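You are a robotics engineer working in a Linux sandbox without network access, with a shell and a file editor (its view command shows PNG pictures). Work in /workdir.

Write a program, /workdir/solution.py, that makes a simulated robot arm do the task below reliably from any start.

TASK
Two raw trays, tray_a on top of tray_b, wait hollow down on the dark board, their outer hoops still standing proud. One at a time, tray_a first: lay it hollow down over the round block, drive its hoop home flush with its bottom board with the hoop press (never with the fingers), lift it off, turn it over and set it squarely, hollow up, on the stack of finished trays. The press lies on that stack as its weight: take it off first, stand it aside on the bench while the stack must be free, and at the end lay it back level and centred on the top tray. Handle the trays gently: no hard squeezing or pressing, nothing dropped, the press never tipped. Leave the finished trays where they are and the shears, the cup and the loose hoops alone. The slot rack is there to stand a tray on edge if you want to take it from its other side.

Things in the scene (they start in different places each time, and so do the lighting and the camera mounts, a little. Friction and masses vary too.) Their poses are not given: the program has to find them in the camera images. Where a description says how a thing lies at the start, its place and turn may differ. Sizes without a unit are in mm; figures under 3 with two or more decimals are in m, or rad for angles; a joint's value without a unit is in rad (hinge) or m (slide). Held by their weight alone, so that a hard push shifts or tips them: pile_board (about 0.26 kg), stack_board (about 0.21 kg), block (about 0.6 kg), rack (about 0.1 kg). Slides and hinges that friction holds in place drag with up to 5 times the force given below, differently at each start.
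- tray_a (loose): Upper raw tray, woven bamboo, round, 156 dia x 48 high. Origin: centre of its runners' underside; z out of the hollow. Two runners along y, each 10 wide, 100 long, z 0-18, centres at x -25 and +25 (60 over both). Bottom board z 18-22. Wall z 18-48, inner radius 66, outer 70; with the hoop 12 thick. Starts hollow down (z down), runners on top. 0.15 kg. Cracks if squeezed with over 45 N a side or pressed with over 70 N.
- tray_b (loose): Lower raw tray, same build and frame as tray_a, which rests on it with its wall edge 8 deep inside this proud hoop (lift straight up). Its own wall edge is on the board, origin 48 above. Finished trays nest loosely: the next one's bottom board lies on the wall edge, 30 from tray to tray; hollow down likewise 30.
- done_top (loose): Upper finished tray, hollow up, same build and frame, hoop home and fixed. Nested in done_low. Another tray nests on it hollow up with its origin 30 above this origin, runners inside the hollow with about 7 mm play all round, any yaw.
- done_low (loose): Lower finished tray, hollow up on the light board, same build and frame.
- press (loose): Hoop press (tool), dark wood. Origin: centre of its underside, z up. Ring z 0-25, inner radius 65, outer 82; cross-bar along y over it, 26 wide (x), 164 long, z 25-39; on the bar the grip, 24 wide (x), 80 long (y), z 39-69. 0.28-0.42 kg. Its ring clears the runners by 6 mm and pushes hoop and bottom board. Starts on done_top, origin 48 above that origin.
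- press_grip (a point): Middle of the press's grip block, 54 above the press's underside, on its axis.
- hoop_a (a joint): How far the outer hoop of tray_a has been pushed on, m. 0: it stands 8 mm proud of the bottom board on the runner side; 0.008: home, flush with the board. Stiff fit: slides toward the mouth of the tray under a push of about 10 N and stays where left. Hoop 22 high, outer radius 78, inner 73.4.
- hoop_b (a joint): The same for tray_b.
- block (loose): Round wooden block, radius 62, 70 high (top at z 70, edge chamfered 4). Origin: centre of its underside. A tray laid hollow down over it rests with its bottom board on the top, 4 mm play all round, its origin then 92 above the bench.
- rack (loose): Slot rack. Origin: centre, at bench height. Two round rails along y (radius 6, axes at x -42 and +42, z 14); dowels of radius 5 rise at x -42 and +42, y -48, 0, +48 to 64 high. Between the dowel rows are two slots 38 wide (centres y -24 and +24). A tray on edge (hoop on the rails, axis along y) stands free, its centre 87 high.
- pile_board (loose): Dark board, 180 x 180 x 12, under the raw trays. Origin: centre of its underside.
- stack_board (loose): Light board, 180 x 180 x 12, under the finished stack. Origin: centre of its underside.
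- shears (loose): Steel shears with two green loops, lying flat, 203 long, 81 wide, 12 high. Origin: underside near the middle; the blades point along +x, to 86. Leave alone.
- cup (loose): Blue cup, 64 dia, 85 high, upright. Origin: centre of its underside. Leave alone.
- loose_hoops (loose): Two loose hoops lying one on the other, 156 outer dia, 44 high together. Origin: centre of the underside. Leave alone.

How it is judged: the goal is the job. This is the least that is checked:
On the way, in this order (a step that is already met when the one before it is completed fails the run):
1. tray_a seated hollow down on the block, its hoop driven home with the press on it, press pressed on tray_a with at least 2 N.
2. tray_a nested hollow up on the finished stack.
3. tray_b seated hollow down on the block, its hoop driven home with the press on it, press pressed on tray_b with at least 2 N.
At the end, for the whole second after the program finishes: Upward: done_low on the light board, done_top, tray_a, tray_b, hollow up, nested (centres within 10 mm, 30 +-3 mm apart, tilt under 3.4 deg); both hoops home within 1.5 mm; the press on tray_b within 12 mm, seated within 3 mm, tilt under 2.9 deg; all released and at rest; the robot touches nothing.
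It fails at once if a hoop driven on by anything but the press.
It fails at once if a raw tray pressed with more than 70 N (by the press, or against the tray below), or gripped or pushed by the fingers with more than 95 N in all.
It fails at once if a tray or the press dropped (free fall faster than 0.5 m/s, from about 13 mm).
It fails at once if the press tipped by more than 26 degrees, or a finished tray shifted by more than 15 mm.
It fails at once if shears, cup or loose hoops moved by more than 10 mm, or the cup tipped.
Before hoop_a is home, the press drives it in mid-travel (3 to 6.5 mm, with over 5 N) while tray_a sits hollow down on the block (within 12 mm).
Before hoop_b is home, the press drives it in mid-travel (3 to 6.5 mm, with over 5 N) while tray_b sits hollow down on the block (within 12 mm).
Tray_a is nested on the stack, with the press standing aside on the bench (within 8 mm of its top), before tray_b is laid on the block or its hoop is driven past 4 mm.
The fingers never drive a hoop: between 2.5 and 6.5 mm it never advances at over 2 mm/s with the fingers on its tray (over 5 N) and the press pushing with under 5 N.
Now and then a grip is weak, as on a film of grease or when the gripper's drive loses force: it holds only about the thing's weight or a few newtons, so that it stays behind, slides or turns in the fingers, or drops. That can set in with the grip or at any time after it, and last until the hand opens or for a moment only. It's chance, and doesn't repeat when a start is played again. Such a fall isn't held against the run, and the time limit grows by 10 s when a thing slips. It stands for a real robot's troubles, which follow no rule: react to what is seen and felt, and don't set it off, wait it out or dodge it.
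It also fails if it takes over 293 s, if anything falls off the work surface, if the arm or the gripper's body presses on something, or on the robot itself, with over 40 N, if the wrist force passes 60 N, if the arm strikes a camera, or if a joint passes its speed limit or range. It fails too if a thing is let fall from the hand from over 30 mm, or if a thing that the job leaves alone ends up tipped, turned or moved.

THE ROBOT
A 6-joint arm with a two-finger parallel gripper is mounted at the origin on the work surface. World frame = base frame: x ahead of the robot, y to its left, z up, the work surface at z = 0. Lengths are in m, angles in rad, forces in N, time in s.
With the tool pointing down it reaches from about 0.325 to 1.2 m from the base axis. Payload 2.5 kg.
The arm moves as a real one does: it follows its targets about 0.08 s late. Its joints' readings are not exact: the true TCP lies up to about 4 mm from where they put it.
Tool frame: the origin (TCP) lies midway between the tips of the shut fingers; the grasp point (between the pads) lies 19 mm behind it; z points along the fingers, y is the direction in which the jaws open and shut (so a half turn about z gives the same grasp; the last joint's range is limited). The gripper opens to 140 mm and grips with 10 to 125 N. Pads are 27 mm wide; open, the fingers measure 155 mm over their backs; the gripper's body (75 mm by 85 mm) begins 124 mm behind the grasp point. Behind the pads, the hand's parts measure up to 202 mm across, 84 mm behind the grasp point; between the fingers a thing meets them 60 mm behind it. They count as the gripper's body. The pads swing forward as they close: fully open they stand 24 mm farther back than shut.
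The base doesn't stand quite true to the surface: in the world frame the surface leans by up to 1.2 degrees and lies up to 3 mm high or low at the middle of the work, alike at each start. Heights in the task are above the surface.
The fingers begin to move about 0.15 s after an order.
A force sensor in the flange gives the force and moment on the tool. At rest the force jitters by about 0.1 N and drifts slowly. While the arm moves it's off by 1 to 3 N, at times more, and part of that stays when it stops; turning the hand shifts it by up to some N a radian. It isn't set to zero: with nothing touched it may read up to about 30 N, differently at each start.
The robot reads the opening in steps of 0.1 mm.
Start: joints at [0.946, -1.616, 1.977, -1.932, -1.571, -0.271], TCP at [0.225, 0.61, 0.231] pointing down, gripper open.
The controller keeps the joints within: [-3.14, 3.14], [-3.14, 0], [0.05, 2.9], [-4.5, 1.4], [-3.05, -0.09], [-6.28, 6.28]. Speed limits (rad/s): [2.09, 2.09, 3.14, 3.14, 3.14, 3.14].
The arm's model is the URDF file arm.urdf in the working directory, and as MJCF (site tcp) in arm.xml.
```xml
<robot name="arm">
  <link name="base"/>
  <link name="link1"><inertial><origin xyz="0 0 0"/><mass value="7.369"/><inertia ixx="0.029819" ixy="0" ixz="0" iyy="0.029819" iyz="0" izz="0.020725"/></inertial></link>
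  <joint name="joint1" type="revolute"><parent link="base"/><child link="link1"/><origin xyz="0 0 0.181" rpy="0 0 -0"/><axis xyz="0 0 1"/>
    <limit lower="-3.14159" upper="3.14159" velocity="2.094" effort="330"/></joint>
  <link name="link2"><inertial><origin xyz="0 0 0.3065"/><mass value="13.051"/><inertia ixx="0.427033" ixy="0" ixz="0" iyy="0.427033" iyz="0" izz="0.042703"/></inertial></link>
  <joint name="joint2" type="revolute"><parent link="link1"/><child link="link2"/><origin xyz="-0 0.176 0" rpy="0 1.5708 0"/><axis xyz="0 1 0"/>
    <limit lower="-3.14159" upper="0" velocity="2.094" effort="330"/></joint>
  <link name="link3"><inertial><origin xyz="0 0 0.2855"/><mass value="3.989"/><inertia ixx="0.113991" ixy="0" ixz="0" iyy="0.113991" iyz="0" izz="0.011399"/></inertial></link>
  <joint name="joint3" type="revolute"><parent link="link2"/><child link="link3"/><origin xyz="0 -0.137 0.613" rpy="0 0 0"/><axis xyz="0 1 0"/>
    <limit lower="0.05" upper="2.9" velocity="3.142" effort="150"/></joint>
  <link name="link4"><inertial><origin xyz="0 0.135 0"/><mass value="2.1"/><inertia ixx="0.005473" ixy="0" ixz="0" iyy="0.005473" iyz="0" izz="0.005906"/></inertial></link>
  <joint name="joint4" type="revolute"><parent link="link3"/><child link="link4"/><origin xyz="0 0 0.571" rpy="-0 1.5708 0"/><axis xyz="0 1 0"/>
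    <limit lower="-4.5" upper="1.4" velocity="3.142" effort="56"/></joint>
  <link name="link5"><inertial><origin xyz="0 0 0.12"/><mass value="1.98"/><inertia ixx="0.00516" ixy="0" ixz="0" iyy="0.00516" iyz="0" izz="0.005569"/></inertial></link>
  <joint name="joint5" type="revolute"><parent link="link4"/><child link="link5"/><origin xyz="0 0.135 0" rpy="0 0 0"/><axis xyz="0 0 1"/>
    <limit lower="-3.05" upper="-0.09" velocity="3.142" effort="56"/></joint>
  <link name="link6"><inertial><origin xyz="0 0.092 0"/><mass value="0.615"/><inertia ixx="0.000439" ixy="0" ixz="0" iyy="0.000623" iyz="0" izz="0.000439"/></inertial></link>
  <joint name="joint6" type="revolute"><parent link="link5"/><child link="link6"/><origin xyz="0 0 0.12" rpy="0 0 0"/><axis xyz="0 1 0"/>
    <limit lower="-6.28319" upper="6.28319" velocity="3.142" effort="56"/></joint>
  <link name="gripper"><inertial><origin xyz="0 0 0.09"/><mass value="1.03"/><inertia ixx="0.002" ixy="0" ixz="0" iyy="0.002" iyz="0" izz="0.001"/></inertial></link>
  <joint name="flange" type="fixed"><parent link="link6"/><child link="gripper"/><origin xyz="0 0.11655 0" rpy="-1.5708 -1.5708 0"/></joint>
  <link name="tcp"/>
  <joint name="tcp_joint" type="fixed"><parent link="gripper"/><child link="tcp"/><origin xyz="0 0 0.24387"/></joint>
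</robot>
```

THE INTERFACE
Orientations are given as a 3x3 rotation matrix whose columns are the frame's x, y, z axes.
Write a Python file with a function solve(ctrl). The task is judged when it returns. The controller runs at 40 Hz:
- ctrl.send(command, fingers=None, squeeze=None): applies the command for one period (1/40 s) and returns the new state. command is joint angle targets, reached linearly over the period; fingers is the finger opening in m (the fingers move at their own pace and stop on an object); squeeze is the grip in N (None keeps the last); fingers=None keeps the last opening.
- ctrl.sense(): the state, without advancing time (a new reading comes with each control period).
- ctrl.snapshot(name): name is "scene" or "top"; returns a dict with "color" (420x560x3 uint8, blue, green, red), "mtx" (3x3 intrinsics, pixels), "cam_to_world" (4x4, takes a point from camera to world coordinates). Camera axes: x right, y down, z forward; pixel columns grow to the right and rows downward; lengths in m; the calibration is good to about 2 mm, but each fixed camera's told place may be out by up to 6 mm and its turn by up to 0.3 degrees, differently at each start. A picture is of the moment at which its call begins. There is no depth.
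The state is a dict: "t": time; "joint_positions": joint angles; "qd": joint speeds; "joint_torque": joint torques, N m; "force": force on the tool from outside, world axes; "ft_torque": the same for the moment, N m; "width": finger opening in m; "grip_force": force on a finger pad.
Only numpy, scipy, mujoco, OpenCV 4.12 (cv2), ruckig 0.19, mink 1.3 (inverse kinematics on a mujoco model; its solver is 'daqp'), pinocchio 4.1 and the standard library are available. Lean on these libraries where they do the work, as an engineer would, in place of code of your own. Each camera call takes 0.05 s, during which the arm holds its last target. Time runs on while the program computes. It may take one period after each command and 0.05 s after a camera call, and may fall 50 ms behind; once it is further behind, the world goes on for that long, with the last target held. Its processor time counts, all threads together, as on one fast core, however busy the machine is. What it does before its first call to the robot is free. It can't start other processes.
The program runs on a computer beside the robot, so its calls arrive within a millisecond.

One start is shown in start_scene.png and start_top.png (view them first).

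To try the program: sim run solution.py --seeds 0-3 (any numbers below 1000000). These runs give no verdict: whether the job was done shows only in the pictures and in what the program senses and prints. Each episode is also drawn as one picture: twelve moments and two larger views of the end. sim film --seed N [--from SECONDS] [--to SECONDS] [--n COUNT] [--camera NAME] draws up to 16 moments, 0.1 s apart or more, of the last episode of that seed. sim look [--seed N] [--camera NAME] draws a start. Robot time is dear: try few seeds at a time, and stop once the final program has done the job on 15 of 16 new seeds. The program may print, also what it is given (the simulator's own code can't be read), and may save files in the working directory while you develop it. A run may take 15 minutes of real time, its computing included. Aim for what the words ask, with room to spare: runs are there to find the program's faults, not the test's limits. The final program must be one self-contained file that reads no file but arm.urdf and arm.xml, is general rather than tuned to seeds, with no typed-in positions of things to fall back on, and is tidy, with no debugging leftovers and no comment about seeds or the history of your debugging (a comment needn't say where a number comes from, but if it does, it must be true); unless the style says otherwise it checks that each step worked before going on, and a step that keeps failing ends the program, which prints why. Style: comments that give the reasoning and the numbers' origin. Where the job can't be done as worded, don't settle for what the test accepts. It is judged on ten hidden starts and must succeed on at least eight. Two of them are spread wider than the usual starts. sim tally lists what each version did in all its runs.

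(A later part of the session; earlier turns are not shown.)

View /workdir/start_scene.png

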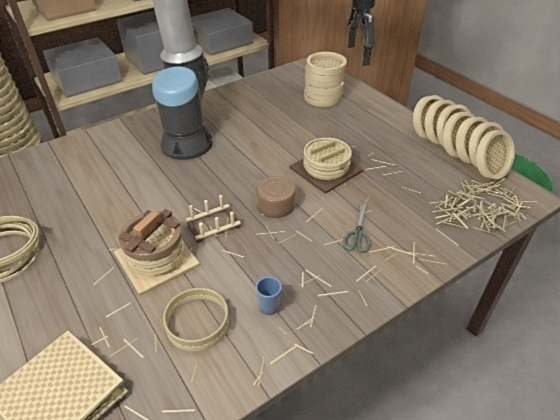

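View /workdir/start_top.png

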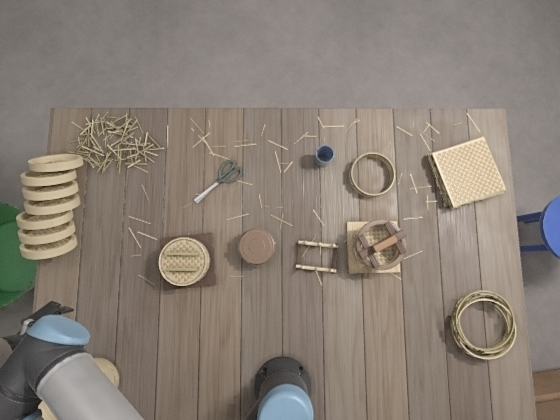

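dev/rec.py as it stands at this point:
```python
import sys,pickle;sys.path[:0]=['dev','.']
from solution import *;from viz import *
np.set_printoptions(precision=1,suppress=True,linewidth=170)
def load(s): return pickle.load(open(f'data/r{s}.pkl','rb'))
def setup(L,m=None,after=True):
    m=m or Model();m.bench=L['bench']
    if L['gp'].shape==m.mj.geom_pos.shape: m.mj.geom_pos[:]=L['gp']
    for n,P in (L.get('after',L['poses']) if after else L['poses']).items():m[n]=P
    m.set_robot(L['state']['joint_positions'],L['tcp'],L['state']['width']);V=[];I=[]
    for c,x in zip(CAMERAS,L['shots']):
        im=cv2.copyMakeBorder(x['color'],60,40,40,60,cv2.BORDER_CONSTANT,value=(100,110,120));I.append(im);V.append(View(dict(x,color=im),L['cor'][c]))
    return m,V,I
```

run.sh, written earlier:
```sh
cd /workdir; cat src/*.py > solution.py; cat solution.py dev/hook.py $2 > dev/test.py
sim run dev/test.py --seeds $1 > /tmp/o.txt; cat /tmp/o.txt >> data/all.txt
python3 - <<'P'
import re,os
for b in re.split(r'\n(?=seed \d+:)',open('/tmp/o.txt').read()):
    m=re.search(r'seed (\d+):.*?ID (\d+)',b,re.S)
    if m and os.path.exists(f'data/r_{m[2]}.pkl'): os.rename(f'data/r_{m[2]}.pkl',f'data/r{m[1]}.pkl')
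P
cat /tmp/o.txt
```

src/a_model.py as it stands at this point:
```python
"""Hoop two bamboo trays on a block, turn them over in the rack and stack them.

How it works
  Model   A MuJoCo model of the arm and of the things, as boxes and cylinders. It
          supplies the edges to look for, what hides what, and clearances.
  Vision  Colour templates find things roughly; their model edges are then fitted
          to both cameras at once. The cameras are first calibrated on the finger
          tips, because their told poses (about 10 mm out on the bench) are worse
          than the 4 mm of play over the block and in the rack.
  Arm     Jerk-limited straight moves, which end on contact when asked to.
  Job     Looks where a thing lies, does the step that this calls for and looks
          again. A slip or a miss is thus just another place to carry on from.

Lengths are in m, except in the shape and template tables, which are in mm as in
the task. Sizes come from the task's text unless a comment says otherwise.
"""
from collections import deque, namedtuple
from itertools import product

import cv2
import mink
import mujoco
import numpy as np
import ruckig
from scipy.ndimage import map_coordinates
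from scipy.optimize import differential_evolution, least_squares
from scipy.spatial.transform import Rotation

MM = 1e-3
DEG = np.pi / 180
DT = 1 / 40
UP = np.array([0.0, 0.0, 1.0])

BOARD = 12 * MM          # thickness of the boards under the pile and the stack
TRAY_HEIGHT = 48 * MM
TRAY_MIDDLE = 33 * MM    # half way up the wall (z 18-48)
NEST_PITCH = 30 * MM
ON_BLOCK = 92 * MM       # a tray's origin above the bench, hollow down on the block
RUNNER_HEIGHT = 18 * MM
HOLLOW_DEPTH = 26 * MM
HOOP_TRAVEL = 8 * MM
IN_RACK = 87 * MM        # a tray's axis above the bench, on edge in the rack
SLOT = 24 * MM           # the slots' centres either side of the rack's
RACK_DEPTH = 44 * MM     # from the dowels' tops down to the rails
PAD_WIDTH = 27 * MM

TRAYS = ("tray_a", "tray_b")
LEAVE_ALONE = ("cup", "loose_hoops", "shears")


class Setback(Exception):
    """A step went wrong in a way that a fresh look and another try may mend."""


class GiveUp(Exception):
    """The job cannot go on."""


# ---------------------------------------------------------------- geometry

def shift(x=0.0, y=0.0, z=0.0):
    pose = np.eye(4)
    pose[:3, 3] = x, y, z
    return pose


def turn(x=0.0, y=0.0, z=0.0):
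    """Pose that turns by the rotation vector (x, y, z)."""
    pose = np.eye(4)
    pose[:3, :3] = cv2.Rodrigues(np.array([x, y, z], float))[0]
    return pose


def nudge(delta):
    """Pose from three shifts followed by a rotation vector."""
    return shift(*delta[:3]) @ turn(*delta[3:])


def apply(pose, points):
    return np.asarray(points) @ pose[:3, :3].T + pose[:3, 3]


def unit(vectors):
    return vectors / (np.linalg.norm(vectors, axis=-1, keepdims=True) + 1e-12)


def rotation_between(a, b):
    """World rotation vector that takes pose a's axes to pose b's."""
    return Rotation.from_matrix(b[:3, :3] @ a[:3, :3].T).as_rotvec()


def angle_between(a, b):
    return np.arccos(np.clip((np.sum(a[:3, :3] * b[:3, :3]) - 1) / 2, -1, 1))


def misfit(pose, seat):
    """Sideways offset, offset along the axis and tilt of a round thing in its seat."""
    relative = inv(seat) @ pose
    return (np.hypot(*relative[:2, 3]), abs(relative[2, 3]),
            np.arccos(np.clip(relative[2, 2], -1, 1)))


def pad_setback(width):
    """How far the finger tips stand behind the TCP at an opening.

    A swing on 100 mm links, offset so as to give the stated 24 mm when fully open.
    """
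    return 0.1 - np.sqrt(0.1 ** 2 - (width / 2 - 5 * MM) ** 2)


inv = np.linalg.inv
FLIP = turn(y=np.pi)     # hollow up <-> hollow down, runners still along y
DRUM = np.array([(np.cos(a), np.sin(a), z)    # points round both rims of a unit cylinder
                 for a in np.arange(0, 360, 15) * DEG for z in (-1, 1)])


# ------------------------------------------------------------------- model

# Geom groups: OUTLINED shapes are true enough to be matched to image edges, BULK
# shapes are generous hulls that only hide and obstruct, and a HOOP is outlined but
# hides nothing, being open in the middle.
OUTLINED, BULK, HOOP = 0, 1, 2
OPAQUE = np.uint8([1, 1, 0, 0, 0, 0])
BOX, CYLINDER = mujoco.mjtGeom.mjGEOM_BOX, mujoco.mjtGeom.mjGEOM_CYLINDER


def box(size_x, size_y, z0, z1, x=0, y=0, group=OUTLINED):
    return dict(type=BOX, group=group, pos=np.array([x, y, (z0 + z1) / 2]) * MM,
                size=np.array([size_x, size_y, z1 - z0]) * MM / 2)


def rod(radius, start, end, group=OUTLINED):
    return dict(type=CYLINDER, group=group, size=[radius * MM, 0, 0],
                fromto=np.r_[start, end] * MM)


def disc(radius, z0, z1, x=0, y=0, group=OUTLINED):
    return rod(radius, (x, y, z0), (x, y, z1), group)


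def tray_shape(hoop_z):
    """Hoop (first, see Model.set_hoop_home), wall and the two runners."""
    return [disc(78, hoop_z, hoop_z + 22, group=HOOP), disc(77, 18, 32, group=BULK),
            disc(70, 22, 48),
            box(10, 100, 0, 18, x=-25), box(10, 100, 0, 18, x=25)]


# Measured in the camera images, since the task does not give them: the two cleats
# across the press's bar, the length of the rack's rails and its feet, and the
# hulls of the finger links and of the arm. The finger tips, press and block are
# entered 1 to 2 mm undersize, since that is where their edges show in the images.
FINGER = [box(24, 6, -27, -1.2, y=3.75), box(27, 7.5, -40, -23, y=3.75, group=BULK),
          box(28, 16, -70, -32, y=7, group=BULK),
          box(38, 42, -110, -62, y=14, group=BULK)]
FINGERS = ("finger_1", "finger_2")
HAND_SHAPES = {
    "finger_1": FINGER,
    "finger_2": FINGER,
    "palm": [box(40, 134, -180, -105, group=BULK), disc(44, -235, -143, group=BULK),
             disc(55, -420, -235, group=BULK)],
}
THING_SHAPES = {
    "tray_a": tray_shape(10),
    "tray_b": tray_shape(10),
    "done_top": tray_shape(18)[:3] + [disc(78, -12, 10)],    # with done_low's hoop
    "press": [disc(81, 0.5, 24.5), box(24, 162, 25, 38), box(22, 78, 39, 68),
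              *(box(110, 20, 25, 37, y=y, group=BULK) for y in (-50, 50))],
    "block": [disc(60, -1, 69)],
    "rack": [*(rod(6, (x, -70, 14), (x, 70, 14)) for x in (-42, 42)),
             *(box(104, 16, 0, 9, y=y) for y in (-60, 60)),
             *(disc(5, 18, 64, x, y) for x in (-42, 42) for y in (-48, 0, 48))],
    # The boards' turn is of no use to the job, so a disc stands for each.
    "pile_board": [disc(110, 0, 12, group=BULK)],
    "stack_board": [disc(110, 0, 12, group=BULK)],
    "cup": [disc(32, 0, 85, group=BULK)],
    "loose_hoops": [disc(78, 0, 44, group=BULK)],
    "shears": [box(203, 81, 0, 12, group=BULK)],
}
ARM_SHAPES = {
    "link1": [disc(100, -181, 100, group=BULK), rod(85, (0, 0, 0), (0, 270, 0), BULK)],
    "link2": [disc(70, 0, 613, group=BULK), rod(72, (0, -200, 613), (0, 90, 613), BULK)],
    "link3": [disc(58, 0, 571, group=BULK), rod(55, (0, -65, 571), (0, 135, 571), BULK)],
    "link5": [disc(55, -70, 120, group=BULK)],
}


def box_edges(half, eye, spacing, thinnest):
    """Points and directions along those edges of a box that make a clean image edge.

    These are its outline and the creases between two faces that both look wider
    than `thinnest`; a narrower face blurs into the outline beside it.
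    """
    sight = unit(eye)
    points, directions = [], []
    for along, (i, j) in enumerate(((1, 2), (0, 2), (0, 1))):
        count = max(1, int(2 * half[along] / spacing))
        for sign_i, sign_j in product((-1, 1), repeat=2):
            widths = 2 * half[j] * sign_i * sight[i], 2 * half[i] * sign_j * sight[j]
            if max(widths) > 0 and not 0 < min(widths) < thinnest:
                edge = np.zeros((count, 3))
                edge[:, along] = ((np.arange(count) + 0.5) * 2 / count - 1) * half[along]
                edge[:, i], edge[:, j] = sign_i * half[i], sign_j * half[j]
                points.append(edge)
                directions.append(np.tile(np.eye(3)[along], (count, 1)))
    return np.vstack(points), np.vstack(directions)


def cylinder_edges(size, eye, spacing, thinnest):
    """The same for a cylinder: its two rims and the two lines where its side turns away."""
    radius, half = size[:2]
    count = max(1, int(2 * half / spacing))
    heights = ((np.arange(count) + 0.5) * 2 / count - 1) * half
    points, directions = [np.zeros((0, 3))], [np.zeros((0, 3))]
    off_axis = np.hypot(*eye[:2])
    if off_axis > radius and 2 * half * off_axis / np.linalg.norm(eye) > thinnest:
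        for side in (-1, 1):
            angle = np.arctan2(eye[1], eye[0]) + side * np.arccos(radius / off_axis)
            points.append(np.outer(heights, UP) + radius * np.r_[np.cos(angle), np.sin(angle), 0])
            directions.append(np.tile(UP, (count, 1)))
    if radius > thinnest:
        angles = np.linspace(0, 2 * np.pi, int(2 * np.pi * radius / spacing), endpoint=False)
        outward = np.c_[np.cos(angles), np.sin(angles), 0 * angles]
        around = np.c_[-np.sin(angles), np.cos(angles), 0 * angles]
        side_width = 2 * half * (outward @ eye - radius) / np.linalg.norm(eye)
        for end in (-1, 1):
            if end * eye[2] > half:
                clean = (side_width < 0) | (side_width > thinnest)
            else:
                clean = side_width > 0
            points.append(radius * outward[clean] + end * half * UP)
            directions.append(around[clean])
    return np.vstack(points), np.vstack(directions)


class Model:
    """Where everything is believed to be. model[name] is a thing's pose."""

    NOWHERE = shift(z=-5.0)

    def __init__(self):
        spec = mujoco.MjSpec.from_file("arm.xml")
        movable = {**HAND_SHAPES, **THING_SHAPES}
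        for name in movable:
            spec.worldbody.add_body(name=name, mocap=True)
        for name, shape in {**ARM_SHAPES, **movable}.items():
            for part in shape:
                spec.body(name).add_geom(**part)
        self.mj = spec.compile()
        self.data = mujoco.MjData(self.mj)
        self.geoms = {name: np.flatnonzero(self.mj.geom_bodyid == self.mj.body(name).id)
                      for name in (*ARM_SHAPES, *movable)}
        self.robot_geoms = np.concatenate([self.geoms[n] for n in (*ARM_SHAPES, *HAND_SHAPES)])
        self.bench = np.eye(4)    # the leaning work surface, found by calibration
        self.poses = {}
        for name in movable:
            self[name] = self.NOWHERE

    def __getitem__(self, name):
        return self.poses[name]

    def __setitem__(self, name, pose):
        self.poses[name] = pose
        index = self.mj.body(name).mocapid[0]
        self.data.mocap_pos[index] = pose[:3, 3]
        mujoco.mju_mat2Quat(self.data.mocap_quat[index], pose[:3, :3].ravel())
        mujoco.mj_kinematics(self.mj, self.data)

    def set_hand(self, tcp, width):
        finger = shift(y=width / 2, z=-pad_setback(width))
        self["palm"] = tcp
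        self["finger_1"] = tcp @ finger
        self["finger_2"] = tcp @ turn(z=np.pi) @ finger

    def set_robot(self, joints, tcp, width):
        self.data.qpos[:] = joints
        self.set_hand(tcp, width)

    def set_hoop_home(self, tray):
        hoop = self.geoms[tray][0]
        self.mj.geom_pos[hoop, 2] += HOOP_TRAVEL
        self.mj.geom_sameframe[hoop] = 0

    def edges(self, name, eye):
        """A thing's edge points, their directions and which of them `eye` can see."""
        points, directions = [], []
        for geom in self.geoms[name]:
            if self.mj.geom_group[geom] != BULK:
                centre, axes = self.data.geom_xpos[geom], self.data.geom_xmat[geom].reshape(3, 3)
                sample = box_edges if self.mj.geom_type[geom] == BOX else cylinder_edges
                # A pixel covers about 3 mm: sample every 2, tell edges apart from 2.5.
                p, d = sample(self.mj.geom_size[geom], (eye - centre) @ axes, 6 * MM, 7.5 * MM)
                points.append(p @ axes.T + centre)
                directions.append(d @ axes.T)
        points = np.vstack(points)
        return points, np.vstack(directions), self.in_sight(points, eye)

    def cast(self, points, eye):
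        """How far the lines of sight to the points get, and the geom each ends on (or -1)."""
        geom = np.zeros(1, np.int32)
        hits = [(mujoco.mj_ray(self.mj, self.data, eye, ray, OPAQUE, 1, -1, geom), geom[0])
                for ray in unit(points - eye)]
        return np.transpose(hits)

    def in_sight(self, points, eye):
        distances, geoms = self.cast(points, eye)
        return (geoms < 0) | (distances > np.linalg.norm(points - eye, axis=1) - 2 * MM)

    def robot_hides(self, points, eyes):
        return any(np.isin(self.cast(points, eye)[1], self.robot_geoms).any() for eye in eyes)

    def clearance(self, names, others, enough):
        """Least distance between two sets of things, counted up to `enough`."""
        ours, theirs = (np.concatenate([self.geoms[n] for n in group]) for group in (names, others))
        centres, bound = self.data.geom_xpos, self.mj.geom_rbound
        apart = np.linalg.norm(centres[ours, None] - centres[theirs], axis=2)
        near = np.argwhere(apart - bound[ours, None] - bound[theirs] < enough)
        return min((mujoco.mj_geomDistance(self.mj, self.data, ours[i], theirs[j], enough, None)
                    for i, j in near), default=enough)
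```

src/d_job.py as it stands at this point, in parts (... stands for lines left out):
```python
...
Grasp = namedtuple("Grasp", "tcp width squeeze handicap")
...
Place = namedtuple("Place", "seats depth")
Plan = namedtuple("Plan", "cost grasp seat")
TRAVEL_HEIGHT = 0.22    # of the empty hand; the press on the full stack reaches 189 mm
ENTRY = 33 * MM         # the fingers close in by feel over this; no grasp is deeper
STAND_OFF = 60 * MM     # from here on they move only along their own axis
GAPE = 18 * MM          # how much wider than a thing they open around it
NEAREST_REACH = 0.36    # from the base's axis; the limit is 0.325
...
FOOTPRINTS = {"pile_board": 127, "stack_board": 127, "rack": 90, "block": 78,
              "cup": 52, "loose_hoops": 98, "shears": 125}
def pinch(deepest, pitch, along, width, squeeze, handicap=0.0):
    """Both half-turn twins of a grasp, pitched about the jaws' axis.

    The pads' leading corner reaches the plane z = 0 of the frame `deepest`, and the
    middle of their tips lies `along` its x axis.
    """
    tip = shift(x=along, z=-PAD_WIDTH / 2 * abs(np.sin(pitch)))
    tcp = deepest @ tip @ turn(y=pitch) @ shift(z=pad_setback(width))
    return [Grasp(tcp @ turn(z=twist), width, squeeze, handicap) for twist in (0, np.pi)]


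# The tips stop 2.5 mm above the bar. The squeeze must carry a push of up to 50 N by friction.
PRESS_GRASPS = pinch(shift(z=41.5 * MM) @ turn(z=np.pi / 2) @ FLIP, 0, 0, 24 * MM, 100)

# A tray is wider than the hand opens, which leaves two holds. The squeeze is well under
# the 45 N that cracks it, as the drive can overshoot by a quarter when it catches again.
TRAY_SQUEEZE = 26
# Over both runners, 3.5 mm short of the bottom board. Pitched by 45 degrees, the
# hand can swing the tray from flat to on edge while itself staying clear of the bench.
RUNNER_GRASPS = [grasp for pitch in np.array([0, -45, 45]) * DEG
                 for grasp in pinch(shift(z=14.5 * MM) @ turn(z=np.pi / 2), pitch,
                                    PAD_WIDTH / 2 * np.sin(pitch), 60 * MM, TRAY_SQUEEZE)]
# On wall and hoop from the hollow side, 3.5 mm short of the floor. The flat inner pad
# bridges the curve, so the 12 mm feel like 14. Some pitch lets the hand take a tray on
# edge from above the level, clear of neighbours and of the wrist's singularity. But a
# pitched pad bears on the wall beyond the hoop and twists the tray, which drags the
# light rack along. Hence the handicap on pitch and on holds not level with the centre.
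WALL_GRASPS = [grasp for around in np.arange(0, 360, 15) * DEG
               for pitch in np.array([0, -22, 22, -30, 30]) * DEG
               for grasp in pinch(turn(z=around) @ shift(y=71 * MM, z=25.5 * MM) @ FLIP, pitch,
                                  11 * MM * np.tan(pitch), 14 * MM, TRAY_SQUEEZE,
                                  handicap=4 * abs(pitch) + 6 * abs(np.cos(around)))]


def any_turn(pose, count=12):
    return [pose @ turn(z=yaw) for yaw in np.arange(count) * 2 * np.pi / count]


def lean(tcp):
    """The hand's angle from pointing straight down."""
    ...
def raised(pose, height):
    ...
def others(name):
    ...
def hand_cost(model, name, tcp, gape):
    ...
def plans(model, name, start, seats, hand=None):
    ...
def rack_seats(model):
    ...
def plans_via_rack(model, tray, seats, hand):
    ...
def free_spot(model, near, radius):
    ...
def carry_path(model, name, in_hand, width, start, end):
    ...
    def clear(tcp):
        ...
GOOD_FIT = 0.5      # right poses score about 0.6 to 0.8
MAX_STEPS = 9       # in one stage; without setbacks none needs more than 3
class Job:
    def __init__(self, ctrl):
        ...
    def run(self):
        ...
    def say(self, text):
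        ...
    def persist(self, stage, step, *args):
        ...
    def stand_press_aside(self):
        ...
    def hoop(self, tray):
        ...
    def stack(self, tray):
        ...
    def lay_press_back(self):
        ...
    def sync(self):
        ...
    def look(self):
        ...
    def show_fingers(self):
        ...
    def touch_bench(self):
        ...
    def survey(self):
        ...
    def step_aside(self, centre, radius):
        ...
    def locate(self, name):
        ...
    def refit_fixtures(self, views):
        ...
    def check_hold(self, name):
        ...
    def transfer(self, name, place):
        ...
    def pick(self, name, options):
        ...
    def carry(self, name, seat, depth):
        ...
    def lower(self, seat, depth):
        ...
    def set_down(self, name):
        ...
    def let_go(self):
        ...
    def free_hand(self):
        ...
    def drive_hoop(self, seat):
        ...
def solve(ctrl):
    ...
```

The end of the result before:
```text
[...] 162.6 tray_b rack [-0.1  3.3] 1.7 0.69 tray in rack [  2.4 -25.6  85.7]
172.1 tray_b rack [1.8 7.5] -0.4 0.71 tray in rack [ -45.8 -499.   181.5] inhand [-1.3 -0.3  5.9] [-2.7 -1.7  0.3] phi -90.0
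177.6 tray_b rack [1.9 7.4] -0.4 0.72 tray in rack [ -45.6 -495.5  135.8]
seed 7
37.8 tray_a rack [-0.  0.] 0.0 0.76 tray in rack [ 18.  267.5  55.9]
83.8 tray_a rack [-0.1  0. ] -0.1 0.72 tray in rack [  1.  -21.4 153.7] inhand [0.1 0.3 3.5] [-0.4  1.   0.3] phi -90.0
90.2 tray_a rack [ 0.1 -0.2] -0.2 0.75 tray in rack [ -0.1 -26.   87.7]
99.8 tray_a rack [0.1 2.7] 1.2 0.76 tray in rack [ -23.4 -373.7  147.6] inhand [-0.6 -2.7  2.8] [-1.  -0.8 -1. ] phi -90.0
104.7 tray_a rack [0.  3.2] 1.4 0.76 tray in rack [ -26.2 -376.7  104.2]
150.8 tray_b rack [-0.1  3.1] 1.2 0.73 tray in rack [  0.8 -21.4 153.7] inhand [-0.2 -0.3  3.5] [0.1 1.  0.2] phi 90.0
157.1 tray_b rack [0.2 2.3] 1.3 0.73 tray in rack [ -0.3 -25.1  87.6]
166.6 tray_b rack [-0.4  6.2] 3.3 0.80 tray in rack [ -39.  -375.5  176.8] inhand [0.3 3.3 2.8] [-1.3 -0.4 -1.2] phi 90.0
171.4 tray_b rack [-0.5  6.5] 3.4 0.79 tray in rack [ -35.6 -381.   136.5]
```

```bash
cd /workdir; cat > dev/t5.py <<'E'
from rec import *
from multiprocessing import Pool
cv2.setNumThreads(1)
LL=[L for s in range(1,8) for L in load(s)['looks'] if L.get('name') in TRAYS and L['after'][L['name']][2,2]>-.5]
t=[]
for L in LL:
    n=L['name']
    if L['after'][n][2,2]>.5 and L['state']['grip_force']<1 and n=='tray_a':
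        m,V,I=setup(L);t+=[overlay(m,v,i,[n],apply(m[n],.03*UP),38,6) for v,i in zip(V,I)]
sheet(t[:12],4)
def ev(a):
    lab,shape=a
    for n in TRAYS:THING_SHAPES[n]=shape
    m=Model();r=[[],[],[]]
    for L in LL:
        L=dict(L,gp=np.zeros(1));m,V,I=setup(L,m);n=L['name'];P=m[n]
        f=fit_edges(m,V,n,P,(.003,.003,.003,.03,.03,.03))
        sc=[]
        for v in V:
            k=v.match(m,n);sc+=[np.exp(-(v.errors(k)/.5)**2).sum()/max(k.tried,1)]
        z=(inv(m.bench)@f.pose)[2,3]-(.072 if n=='tray_a' else .102)
        r[0 if P[2,2]<.5 else 1 if L['state']['grip_force']>1 else 2].append([*sc,z*1e3,misfit(f.pose,m.bench)[2]/DEG])
    return lab,np.mean(r[0],0)[:2]*100,np.mean(r[1],0)[:2]*100,np.mean(r[2],0)*[100,100,1,1],np.std(r[2],0)[2].round(1)
B=tray_shape(18)
J=[((R,a,b,r,z),[disc(R,a,b,group=HOOP),disc(77,19,39,group=BULK),disc(r,22,z)]+B[3:]) for R,a,b in((78,18,40),(78,19,39),(77,18,40)) for r in(69,70,71) for z in(46.5,48)]
J+=[(('in',r),[B[0],disc(77,19,39,group=BULK)]+B[2:]+[disc(r,47,48,group=HOOP)]) for r in(64,65,66)]
with Pool(4) as p:
    for r in p.map(ev,J):print(*r)
E
OMP_NUM_THREADS=1 python3 dev/t5.py
```

View /workdir/pics/z.png

```text
(78, 18, 40, 69, 46.5) [62.3 49. ] [38.7 54.4] [38.6 51.6  1.   1.1] 1.6
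(78, 18, 40, 69, 48) [66.3 53.1] [40.  57.6] [37.5 57.6  0.9  1.3] 1.5
(78, 18, 40, 70, 46.5) [62.5 50.3] [42.5 55.9] [41.3 54.5  1.2  1. ] 1.6
(78, 18, 40, 70, 48) [66.  53.4] [43.3 61. ] [42.3 60.1  0.5  1. ] 1.3
(78, 18, 40, 71, 46.5) [62.2 51.8] [43.8 55.7] [43.9 55.7  0.9  0.9] 1.4
(78, 18, 40, 71, 48) [65.6 53.4] [46.  58.6] [45.1 58.9  0.3  0.7] 1.0
(78, 19, 39, 69, 46.5) [56.7 43.6] [39.6 60.7] [38.  59.1  1.5  1.3] 1.6
(78, 19, 39, 69, 48) [60.2 47.9] [40.4 62.9] [39.6 60.7  1.3  1.2] 1.1
(78, 19, 39, 70, 46.5) [56.8 44.8] [44.6 61. ] [43.  61.8  1.4  1.1] 1.2
(78, 19, 39, 70, 48) [59.9 48.4] [45.3 66.1] [44.8 66.9  1.   0.7] 1.0
(78, 19, 39, 71, 46.5) [56.5 46.1] [46.1 59.1] [46.7 59.5  1.4  0.7] 0.9
(78, 19, 39, 71, 48) [58.6 48.4] [47.8 64.1] [47.4 65.6  0.9  0.4] 0.6
(77, 18, 40, 69, 46.5) [63.4 50.1] [43.9 51.8] [40.7 49.6  1.1  1.1] 2.0
(77, 18, 40, 69, 48) [67.1 53.4] [47.3 57.4] [44.2 55.4  1.2  1.4] 1.6
(77, 18, 40, 70, 46.5) [63.2 51.4] [47.8 53.4] [45.8 54.3  1.6  0.8] 1.7
(77, 18, 40, 70, 48) [66.6 53.3] [48.8 57.5] [47.1 55.1  1.   1.2] 1.7
(77, 18, 40, 71, 46.5) [63.4 52.8] [47.  56.5] [48.7 59.3  1.9  0.7] 1.6
(77, 18, 40, 71, 48) [66.4 53.2] [48.6 54.7] [48.7 54.7  0.5  0.8] 1.8
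('in', 64) [66.  53.8] [52.6 58.3] [53.3 58.6  0.2  0.9] 0.6
('in', 65) [66.3 53.7] [55.4 55.6] [51.8 53.1 -0.2  0.9] 1.4
('in', 66) [66.7 53.5] [47.1 50.6] [43.3 48.4 -0.2  1.1] 1.6
```

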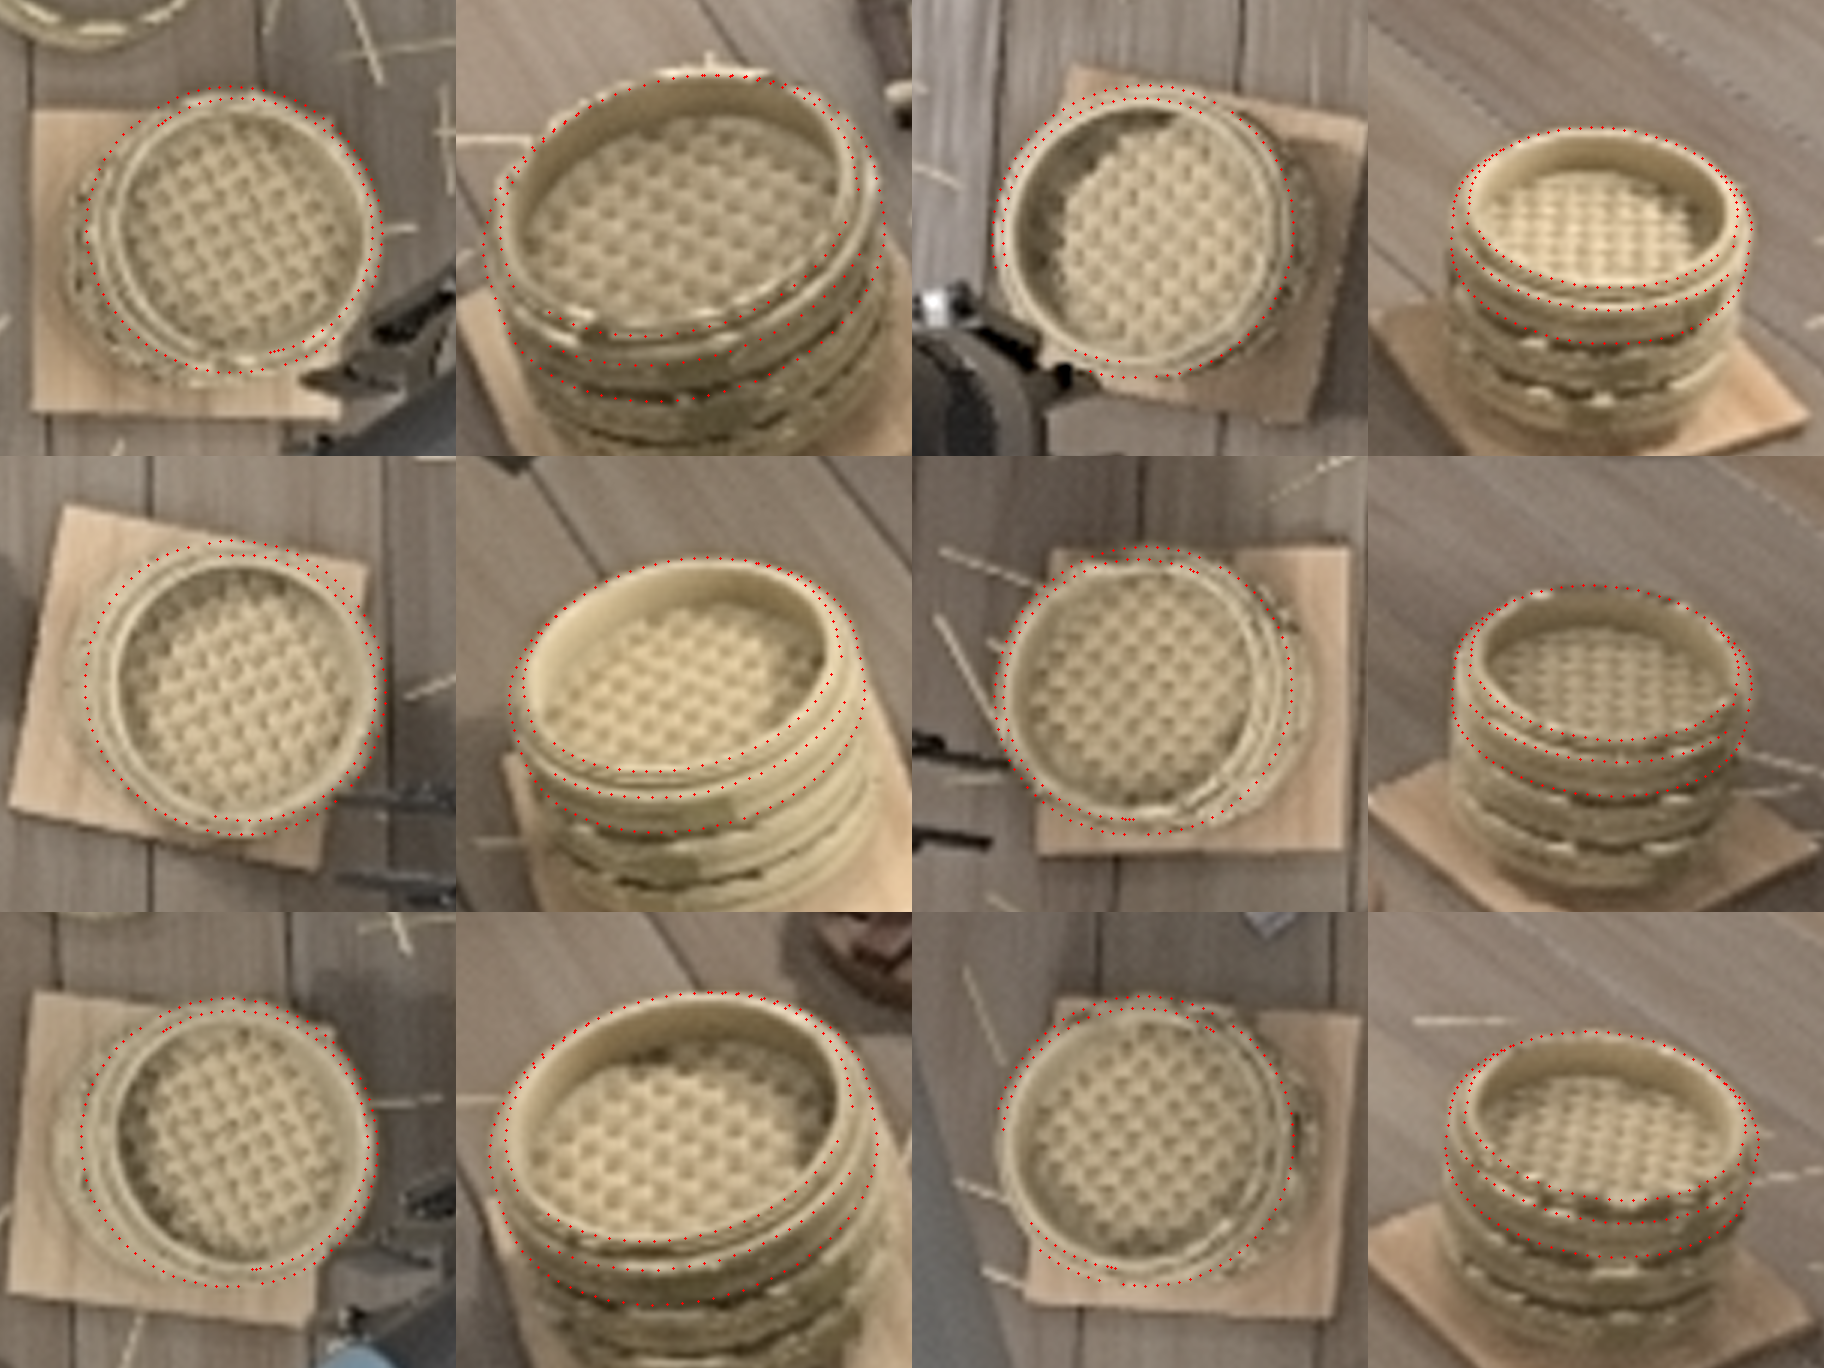

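```bash
cd /workdir; python3 - <<'E'
p='src/a_model.py';s=open(p).read()
i=s.index('    """Hoop (first');j=s.index("# Measured in the camera")
s=s[:i]+'''    """Hoop (first, see Model.set_hoop_home), what it encloses, wall, mouth and runners.

    The wall's thin bright edge (radii 66 to 70) spreads to 64 and 71 in the images.
    """
    return [disc(78, hoop_z, hoop_z + 22, group=RING), disc(77, 18, 32, group=BULK),
            disc(71, 22, 48), disc(64, 47, 48, group=RING),
            box(10, 100, 0, 18, x=-25), box(10, 100, 0, 18, x=25)]


'''+s[j:]
s=s.replace("a HOOP is","a RING is").replace("BULK, HOOP =","BULK, RING =").replace("tray_shape(18)[:3]","tray_shape(18)[:4]")
open(p,'w').write(s)
p='src/d_job.py';s=open(p).read()
i=s.index("# On wall and hoop");j=s.index("def any_turn")
s=s[:i]+'''# On wall and hoop from the hollow side, 3.5 mm short of the floor. Some pitch lets the
# hand take a tray on edge from above the level, clear of neighbours and of the wrist's
# singularity. The inner pad bears on the wall beyond the hoop, so the tray settles
# about 2.3 degrees askew between the pads (as measured by the cameras). The hand comes
# in at that angle, or closing would twist the tray and drag the light rack along.
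# Holds with little pitch and level with the tray's centre are preferred.
WALL = shift(y=72 * MM, z=36 * MM) @ turn(x=2.3 * DEG) @ shift(z=-10.5 * MM) @ FLIP
WALL_GRASPS = [grasp for around in np.arange(0, 360, 15) * DEG
               for pitch in np.array([0, -22, 22, -30, 30]) * DEG
               for grasp in pinch(turn(z=around) @ WALL, pitch, 11 * MM * np.tan(pitch), 12 * MM,
                                  TRAY_SQUEEZE, handicap=4 * abs(pitch) + 6 * abs(np.cos(around)))]


'''+s[j:]
open(p,'w').write(s)
E
bash dev/run.sh 8-11 dev/inject.py | grep -v 'hold press False\|s\] st\|s\] hooping\|touch press\|hold tray_. False'; sim tally | tail -2
```

```text
seed 8: ran (200.72 s, 6.95 s of it while the program computed)
  peaks (forces smoothed over 0.04 s; joint_speed as a share of its limit): {'wrist_N': 19.52, 'joint_speed': 0.57}
  printed:
       25.3 bench [ 11.8 -12.9 999.8  -5.4] ('cup', [742.0, -150.0]) ('tray_', [469.0, -365.0]) ('press', [494.0, 304.0]) ('loose', [710.0, -298.0]) ('rack', [464.0, 59.0]) ('block', [436.0, -129.0]) ('shear', [742.0, 310.0])
       26.3 loc press [493.6 303.8  85. ] d [-0.4 -0.  -1.5] tilt 0.0 sup 0.69
       38.1 loc press [667.5  10.9   0.3] d [-2.3  0.8 -0.9] tilt 0.0 sup 0.74 ('done_top', [1.2, 1.0])
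       39.0 loc tray_a [ 471.  -365.6   97.5] d [ 2.5 -0.8  2.7] tilt 0.0 sup 0.73
       46.0 INJECTED
    [ 46.3 s] setback: it slipped out of the fingers
       49.5 loc tray_a [ 434.4 -126.3   92.9] d [ -0.4   1.9 -34.4] tilt 0.0 sup 0.69
       50.7 loc press [669.3   9.9   2.3] d [ 1.8 -1.   2.1] tilt 0.0 sup 0.67
    [ 65.7 s] hoop driven 7.3 mm, stopped firm under 22 N
       72.7 loc press [667.4  10.9   0.7] d [-2.4  0.8 -2.1] tilt 0.0 sup 0.73
       73.6 loc tray_a [ 434.6 -126.2   93.5] d [0.2 0.2 0.6] tilt 0.0 sup 0.80
       83.7 hold tray_a True sup 0.68 [0.  1.9 0. ] [-5.1  0.8 -0.6] w 58.5 f 27
       88.3 touch tray_a 1.3
       90.0 loc tray_a [454.4   2.7  87.4] d [-0.5 -1.4 -0.8] tilt 0.3 sup 0.78
       99.3 hold tray_a True sup 0.73 [0.1 0.6 3. ] [ 0.3 -1.  -0.1] w 10.6 f 23
       102.6 touch tray_a 0.3
       105.0 loc tray_a [494.1 304.5  66.9] d [-1.6 -0.5 -1.9] tilt 0.0 sup 0.75 ('rack', [-1.8, -0.2])
       105.3 loc tray_b [ 469.7 -365.2   65.1] d [0.9 0.  0.3] tilt 0.0 sup 0.76
       113.9 INJECTED
    [114.1 s] setback: it slipped out of the fingers
       116.5 loc tray_b [ 433.8 -127.9   93.3] d [ -1.1   0.7 -33.9] tilt 0.0 sup 0.65 ('rack', [0.4, 2.2])
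       117.9 loc press [668.5  10.4   1.4] d [ 1.1 -0.4  0.6] tilt 0.0 sup 0.71
       123.8 INJECTED
    [124.0 s] setback: it slipped out of the fingers
       126.3 loc press [662.4   1.    1.2] d [  15.2    3.3 -105.2] tilt 0.0 sup 0.73 ('rack', [-0.4, -2.1])
       127.8 loc tray_b [ 433.8 -128.    93.3] d [ 0.1 -0.1  0. ] tilt 0.0 sup 0.73
       128.3 loc press [662.9   0.4   1.2] d [ 0.5 -0.6  0. ] tilt 0.0 sup 0.76 ('rack', [0.2, 1.3])
    [143.3 s] hoop driven 7.5 mm, stopped firm under 23 N
       150.5 loc press [667.2  10.5   0.4] d [-2.6  0.4 -1.4] tilt 0.0 sup 0.77
       151.4 loc tray_b [ 433.8 -127.9   93.6] d [-0.   0.   0.3] tilt 0.0 sup 0.79
       159.9 hold tray_b True sup 0.66 [-0.7 -3.2  1.2] [-0.4  0.1 -0.6] w 58.5 f 26
       164.3 touch tray_b 1.3
       166.0 loc tray_b [463.3  71.1  86.7] d [ 1.1  1.7 -0.8] tilt 1.4 sup 0.67
       175.7 hold tray_b True sup 0.68 [-1.2 -4.4  3.1] [-2.2 -0.5 -0.6] w 11.1 f 24
       178.8 touch tray_b 1.8
       181.0 loc tray_b [492.8 305.2  97.5] d [-0.9  0.3 -1.1] tilt 0.0 sup 0.72 ('rack', [0.5, -1.4])
    [181.0 s] laying the press back
       181.3 loc press [667.1  10.5   0.1] d [-0.1  0.1 -0.3] tilt 0.0 sup 0.75
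    [186.1 s] setback: the grip is weak, 12 N
       188.6 loc press [666.3  11.1   1.3] d [-0.8  0.6  1.2] tilt 0.0 sup 0.70
       199.3 loc press [491.4 306.8 146. ] d [-0.8  1.  -0.4] tilt 0.0 sup 0.68
    [199.3 s] done
    ID 4177450
seed 9: ran (216.05 s, 8.05 s of it while the program computed)
  peaks (forces smoothed over 0.04 s; joint_speed as a share of its limit): {'wrist_N': 22.82, 'joint_speed': 0.57}
  printed:
       25.0 bench [ 11.7 -13.1 999.8  -5.4] ('cup', [762.0, -126.0]) ('tray_', [471.0, 385.0]) ('press', [537.0, -330.0]) ('loose', [742.0, -286.0]) ('rack', [464.0, -79.0]) ('block', [566.0, 128.0]) ('shear', [746.0, 246.0])
       26.3 loc press [ 537.1 -329.8   95. ] d [-0.3  0.  -0.2] tilt 0.0 sup 0.75
       38.8 loc press [369.7 131.1  -4. ] d [-0.2  1.  -1.3] tilt 0.0 sup 0.73 ('done_top', [-2.2, 1.3])
       39.7 loc tray_a [470.9 385.2  84.9] d [-0.2  0.3 -0.2] tilt 0.0 sup 0.71
       48.5 INJECTED
    [ 48.8 s] the tray_a caught 5 mm above its place
       49.6 hold tray_a True sup 0.67 [ 0.6 -2.2 -4. ] [1.6 0.5 0.2] w 58.7 f 26
    [ 52.5 s] the tray_a caught 6 mm above its place
       53.3 hold tray_a True sup 0.70 [ 0.5 -0.6 -3.3] [1.  0.3 0.2] w 57.8 f 34
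       56.3 touch tray_a 4.1
       58.6 loc tray_a [563.8 132.4  91.1] d [-1.3  0.4 -4.5] tilt 0.0 sup 0.74
       59.8 loc press [369.6 131.1  -4.4] d [-0.1  0.  -0.5] tilt 0.0 sup 0.76
    [ 74.5 s] hoop driven 7.3 mm, stopped firm under 23 N
       81.5 loc press [370.4 129.9  -3.9] d [ 0.5 -0.1 -0. ] tilt 0.0 sup 0.78
       81.8 loc tray_a [563.9 132.5  91.4] d [0.1 0.2 0.3] tilt 0.0 sup 0.77
       89.5 INJECTED
    [ 89.8 s] setback: it slipped out of the fingers
       92.2 loc tray_a [514.   -2.   94.4] d [ 51.1  83.6 -75.7] tilt 77.9 sup 0.80 ('rack', [-4.5, -0.5])
       101.6 hold tray_a True sup 0.75 [0.  2.1 0.4] [ 0.1 -0.6 -0.6] w 58.7 f 26
       102.5 INJECTED
    [103.0 s] the tray_a caught 52 mm above its place
       103.7 hold tray_a True sup 0.34 [-0.2 -1.1  0.3] [-0.6 -0.   0.1] w 57.1 f 26
    [106.8 s] the tray_a caught 41 mm above its place
    [108.9 s] the tray_a caught 41 mm above its place
    [111.1 s] the tray_a caught 40 mm above its place
    [113.2 s] the tray_a caught 42 mm above its place
    [115.2 s] the tray_a caught 42 mm above its place
    [115.7 s] setback: the tray_a will not go into its place
       120.7 loc tray_a [460.1 -89.4  88.6] d [  2.   -1.6 -65. ] tilt 1.0 sup 0.00
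       133.2 touch tray_a -0.4
       135.4 loc tray_a [ 535.  -326.1   75.7] d [-0.4  2.4 -1.2] tilt 0.0 sup 0.70 ('rack', [0.5, 1.5])
       135.8 loc tray_b [470.1 383.7  54.6] d [-1.3 -0.9 -0.5] tilt 0.0 sup 0.77
       147.1 touch tray_b -0.6
       149.4 loc tray_b [565.1 129.3  92. ] d [-0.2 -0.9  1.1] tilt 0.0 sup 0.72
       150.5 loc press [370.3 130.   -4.4] d [-0.2  0.1 -0.5] tilt 0.0 sup 0.75
    [165.6 s] hoop driven 7.9 mm, stopped firm under 23 N
       172.6 loc press [369.8 130.1  -4.6] d [-0.1  0.1 -0.6] tilt 0.0 sup 0.76
       172.9 loc tray_b [565.  129.3  91.7] d [-0.1 -0.1 -0.3] tilt 0.0 sup 0.79
       185.7 touch tray_b -0.3
       187.3 loc tray_b [460.2 -21.2  87.3] d [-0.7 -0.6  0.4] tilt 1.3 sup 0.69
       196.6 hold tray_b True sup 0.81 [1.1 0.7 4.1] [ 0.9 -2.5  0.3] w 10.8 f 23
       199.7 touch tray_b 1.9
       201.9 loc tray_b [ 534.1 -325.2  107.2] d [-0.6  0.5 -0.4] tilt 0.0 sup 0.75 ('rack', [-0.6, -1.6])
    [201.9 s] laying the press back
       202.2 loc press [369.4 130.1  -4.8] d [-0.4  0.  -0.3] tilt 0.0 sup 0.80
       214.6 loc press [ 533.8 -325.6  154.6] d [ 0.3 -1.1  0.8] tilt 0.0 sup 0.69
    [214.6 s] done
    ID 3960794
seed 10: ran (53.23 s, 3.73 s of it while the program computed)
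  peaks (forces smoothed over 0.04 s; joint_speed as a share of its limit): {'wrist_N': 14.6, 'joint_speed': 0.56}
  printed:
       24.8 bench [ 11.9 -13.  999.8  -5.4] ('cup', [718.0, -150.0]) ('tray_', [555.0, -334.0]) ('press', [530.0, 366.0]) ('loose', [758.0, -290.0]) ('rack', [499.0, -55.0]) ('block', [533.0, 116.0]) ('shear', [758.0, 282.0])
       25.8 loc press [529.6 366.   86.3] d [-0.6  0.   0.2] tilt 0.0 sup 0.80
       37.5 loc press [708.5  31.3   2.5] d [-1.3  1.2 -0.6] tilt 0.0 sup 0.77
       37.8 loc tray_a [ 554.2 -333.5   95. ] d [-0.7  0.4 -0.5] tilt 0.0 sup 0.77
    [ 37.8 s] setback: no way to get hold of the tray_a
       39.3 loc tray_a [ 554.3 -333.6   94.9] d [ 0.1 -0.1 -0.1] tilt 0.0 sup 0.74
    [ 39.3 s] setback: no way to get hold of the tray_a
       40.9 loc tray_a [ 554.8 -333.8   95.6] d [ 0.6 -0.1  0.7] tilt 0.0 sup 0.73
    [ 40.9 s] setback: no way to get hold of the tray_a
       42.4 loc tray_a [ 554.6 -333.8   95.4] d [-0.2  0.  -0.2] tilt 0.0 sup 0.72
    [ 42.4 s] setback: no way to get hold of the tray_a
       43.9 loc tray_a [ 554.4 -333.7   95.1] d [-0.2  0.1 -0.3] tilt 0.0 sup 0.74
    [ 43.9 s] setback: no way to get hold of the tray_a
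       45.5 loc tray_a [ 554.1 -333.5   94.9] d [-0.3  0.2 -0.3] tilt 0.0 sup 0.78
    [ 45.5 s] setback: no way to get hold of the tray_a
       47.5 loc tray_a [ 553.8 -333.4   94.5] d [-0.3  0.1 -0.4] tilt 0.0 sup 0.75
    [ 47.5 s] setback: no way to get hold of the tray_a
       49.0 loc tray_a [ 554.1 -333.6   94.8] d [ 0.3 -0.2  0.3] tilt 0.0 sup 0.76
    [ 49.0 s] setback: no way to get hold of the tray_a
       50.6 loc tray_a [ 553.8 -333.4   94.5] d [-0.3  0.1 -0.3] tilt 0.0 sup 0.76
    [ 50.6 s] setback: no way to get hold of the tray_a
    [ 51.9 s] giving up: hooping tray_a keeps failing: no way to get hold of the tray_a
    ID 4224685
seed 11: ran (112.75 s, 4.67 s of it while the program computed)
  peaks (forces smoothed over 0.04 s; joint_speed as a share of its limit): {'wrist_N': 54.81, 'joint_speed': 0.56}
  printed:
       25.3 bench [ 12.1 -13.  999.8  -5.6] ('cup', [778.0, -106.0]) ('tray_', [437.0, -384.0]) ('press', [418.0, 373.0]) ('loose', [698.0, -262.0]) ('rack', [442.0, -68.0]) ('block', [419.0, 109.0]) ('shear', [682.0, 258.0])
       26.4 loc press [417.6 373.   83.7] d [-0.2  0.3 -1. ] tilt 0.0 sup 0.69
       38.5 loc press [627.9  20.5   1.9] d [-1.8  0.4  0.9] tilt 0.0 sup 0.81
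       38.8 loc tray_a [ 436.3 -384.3   93.7] d [-1.   0.1 -1. ] tilt 0.0 sup 0.71
       46.8 INJECTED
    [ 47.1 s] setback: it slipped out of the fingers
       49.4 loc tray_a [415.8 108.8  89. ] d [ -1.9  -1.4 -36.8] tilt 0.0 sup 0.64 ('done_top', [-2.2, 1.7])
       50.7 loc press [628.   20.6   2.1] d [0.  0.  0.2] tilt 0.0 sup 0.80
    [ 64.6 s] setback: the hoop stuck after 6.2 mm
       67.7 loc press [412.3 109.7  72.8] d [-4.2  1.2 -0.2] tilt 0.1 sup 0.85
       78.8 loc press [627.9  18.9   2.4] d [-1.9 -1.2 -0.7] tilt 0.0 sup 0.82
       79.9 loc tray_a [416.2 109.   81.9] d [ 0.3  0.2 -7.1] tilt 0.0 sup 0.75
    [ 84.1 s] setback: the fingers closed to 70 mm, not 60
       86.4 loc tray_a [416.5 108.7  82. ] d [ 0.3 -0.3  0.1] tilt 0.0 sup 0.76
    [ 90.6 s] setback: the fingers closed to 70 mm, not 60
       92.9 loc tray_a [416.6 108.4  81.9] d [ 0.2 -0.4 -0. ] tilt 0.0 sup 0.77
    [ 97.1 s] setback: the fingers closed to 70 mm, not 60
       99.3 loc tray_a [416.8 108.   82.1] d [ 0.2 -0.3  0.1] tilt 0.0 sup 0.77
    [103.5 s] setback: the fingers closed to 70 mm, not 60
       105.8 loc tray_a [417.5 107.6  82.2] d [ 0.6 -0.4  0.1] tilt 0.0 sup 0.75
    [110.0 s] setback: the fingers closed to 70 mm, not 60
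    [111.5 s] giving up: hooping tray_a keeps failing: the fingers closed to 70 mm, not 60
    ID 3926223
seed 8 drawn, picture: /workdir/pics/film_54_8.png
seed 9 drawn, picture: /workdir/pics/film_54_9.png
seed 10 drawn, picture: /workdir/pics/film_54_10.png
seed 11 drawn, picture: /workdir/pics/film_54_11.png
4 run
version 9, dev/test.py: 4 runs, on seeds 8-11; peak wrist force 55 N, highest fall 51 mm, largest shift of a thing to be left alone 5 mm
The program as it stands hasn't run.
```

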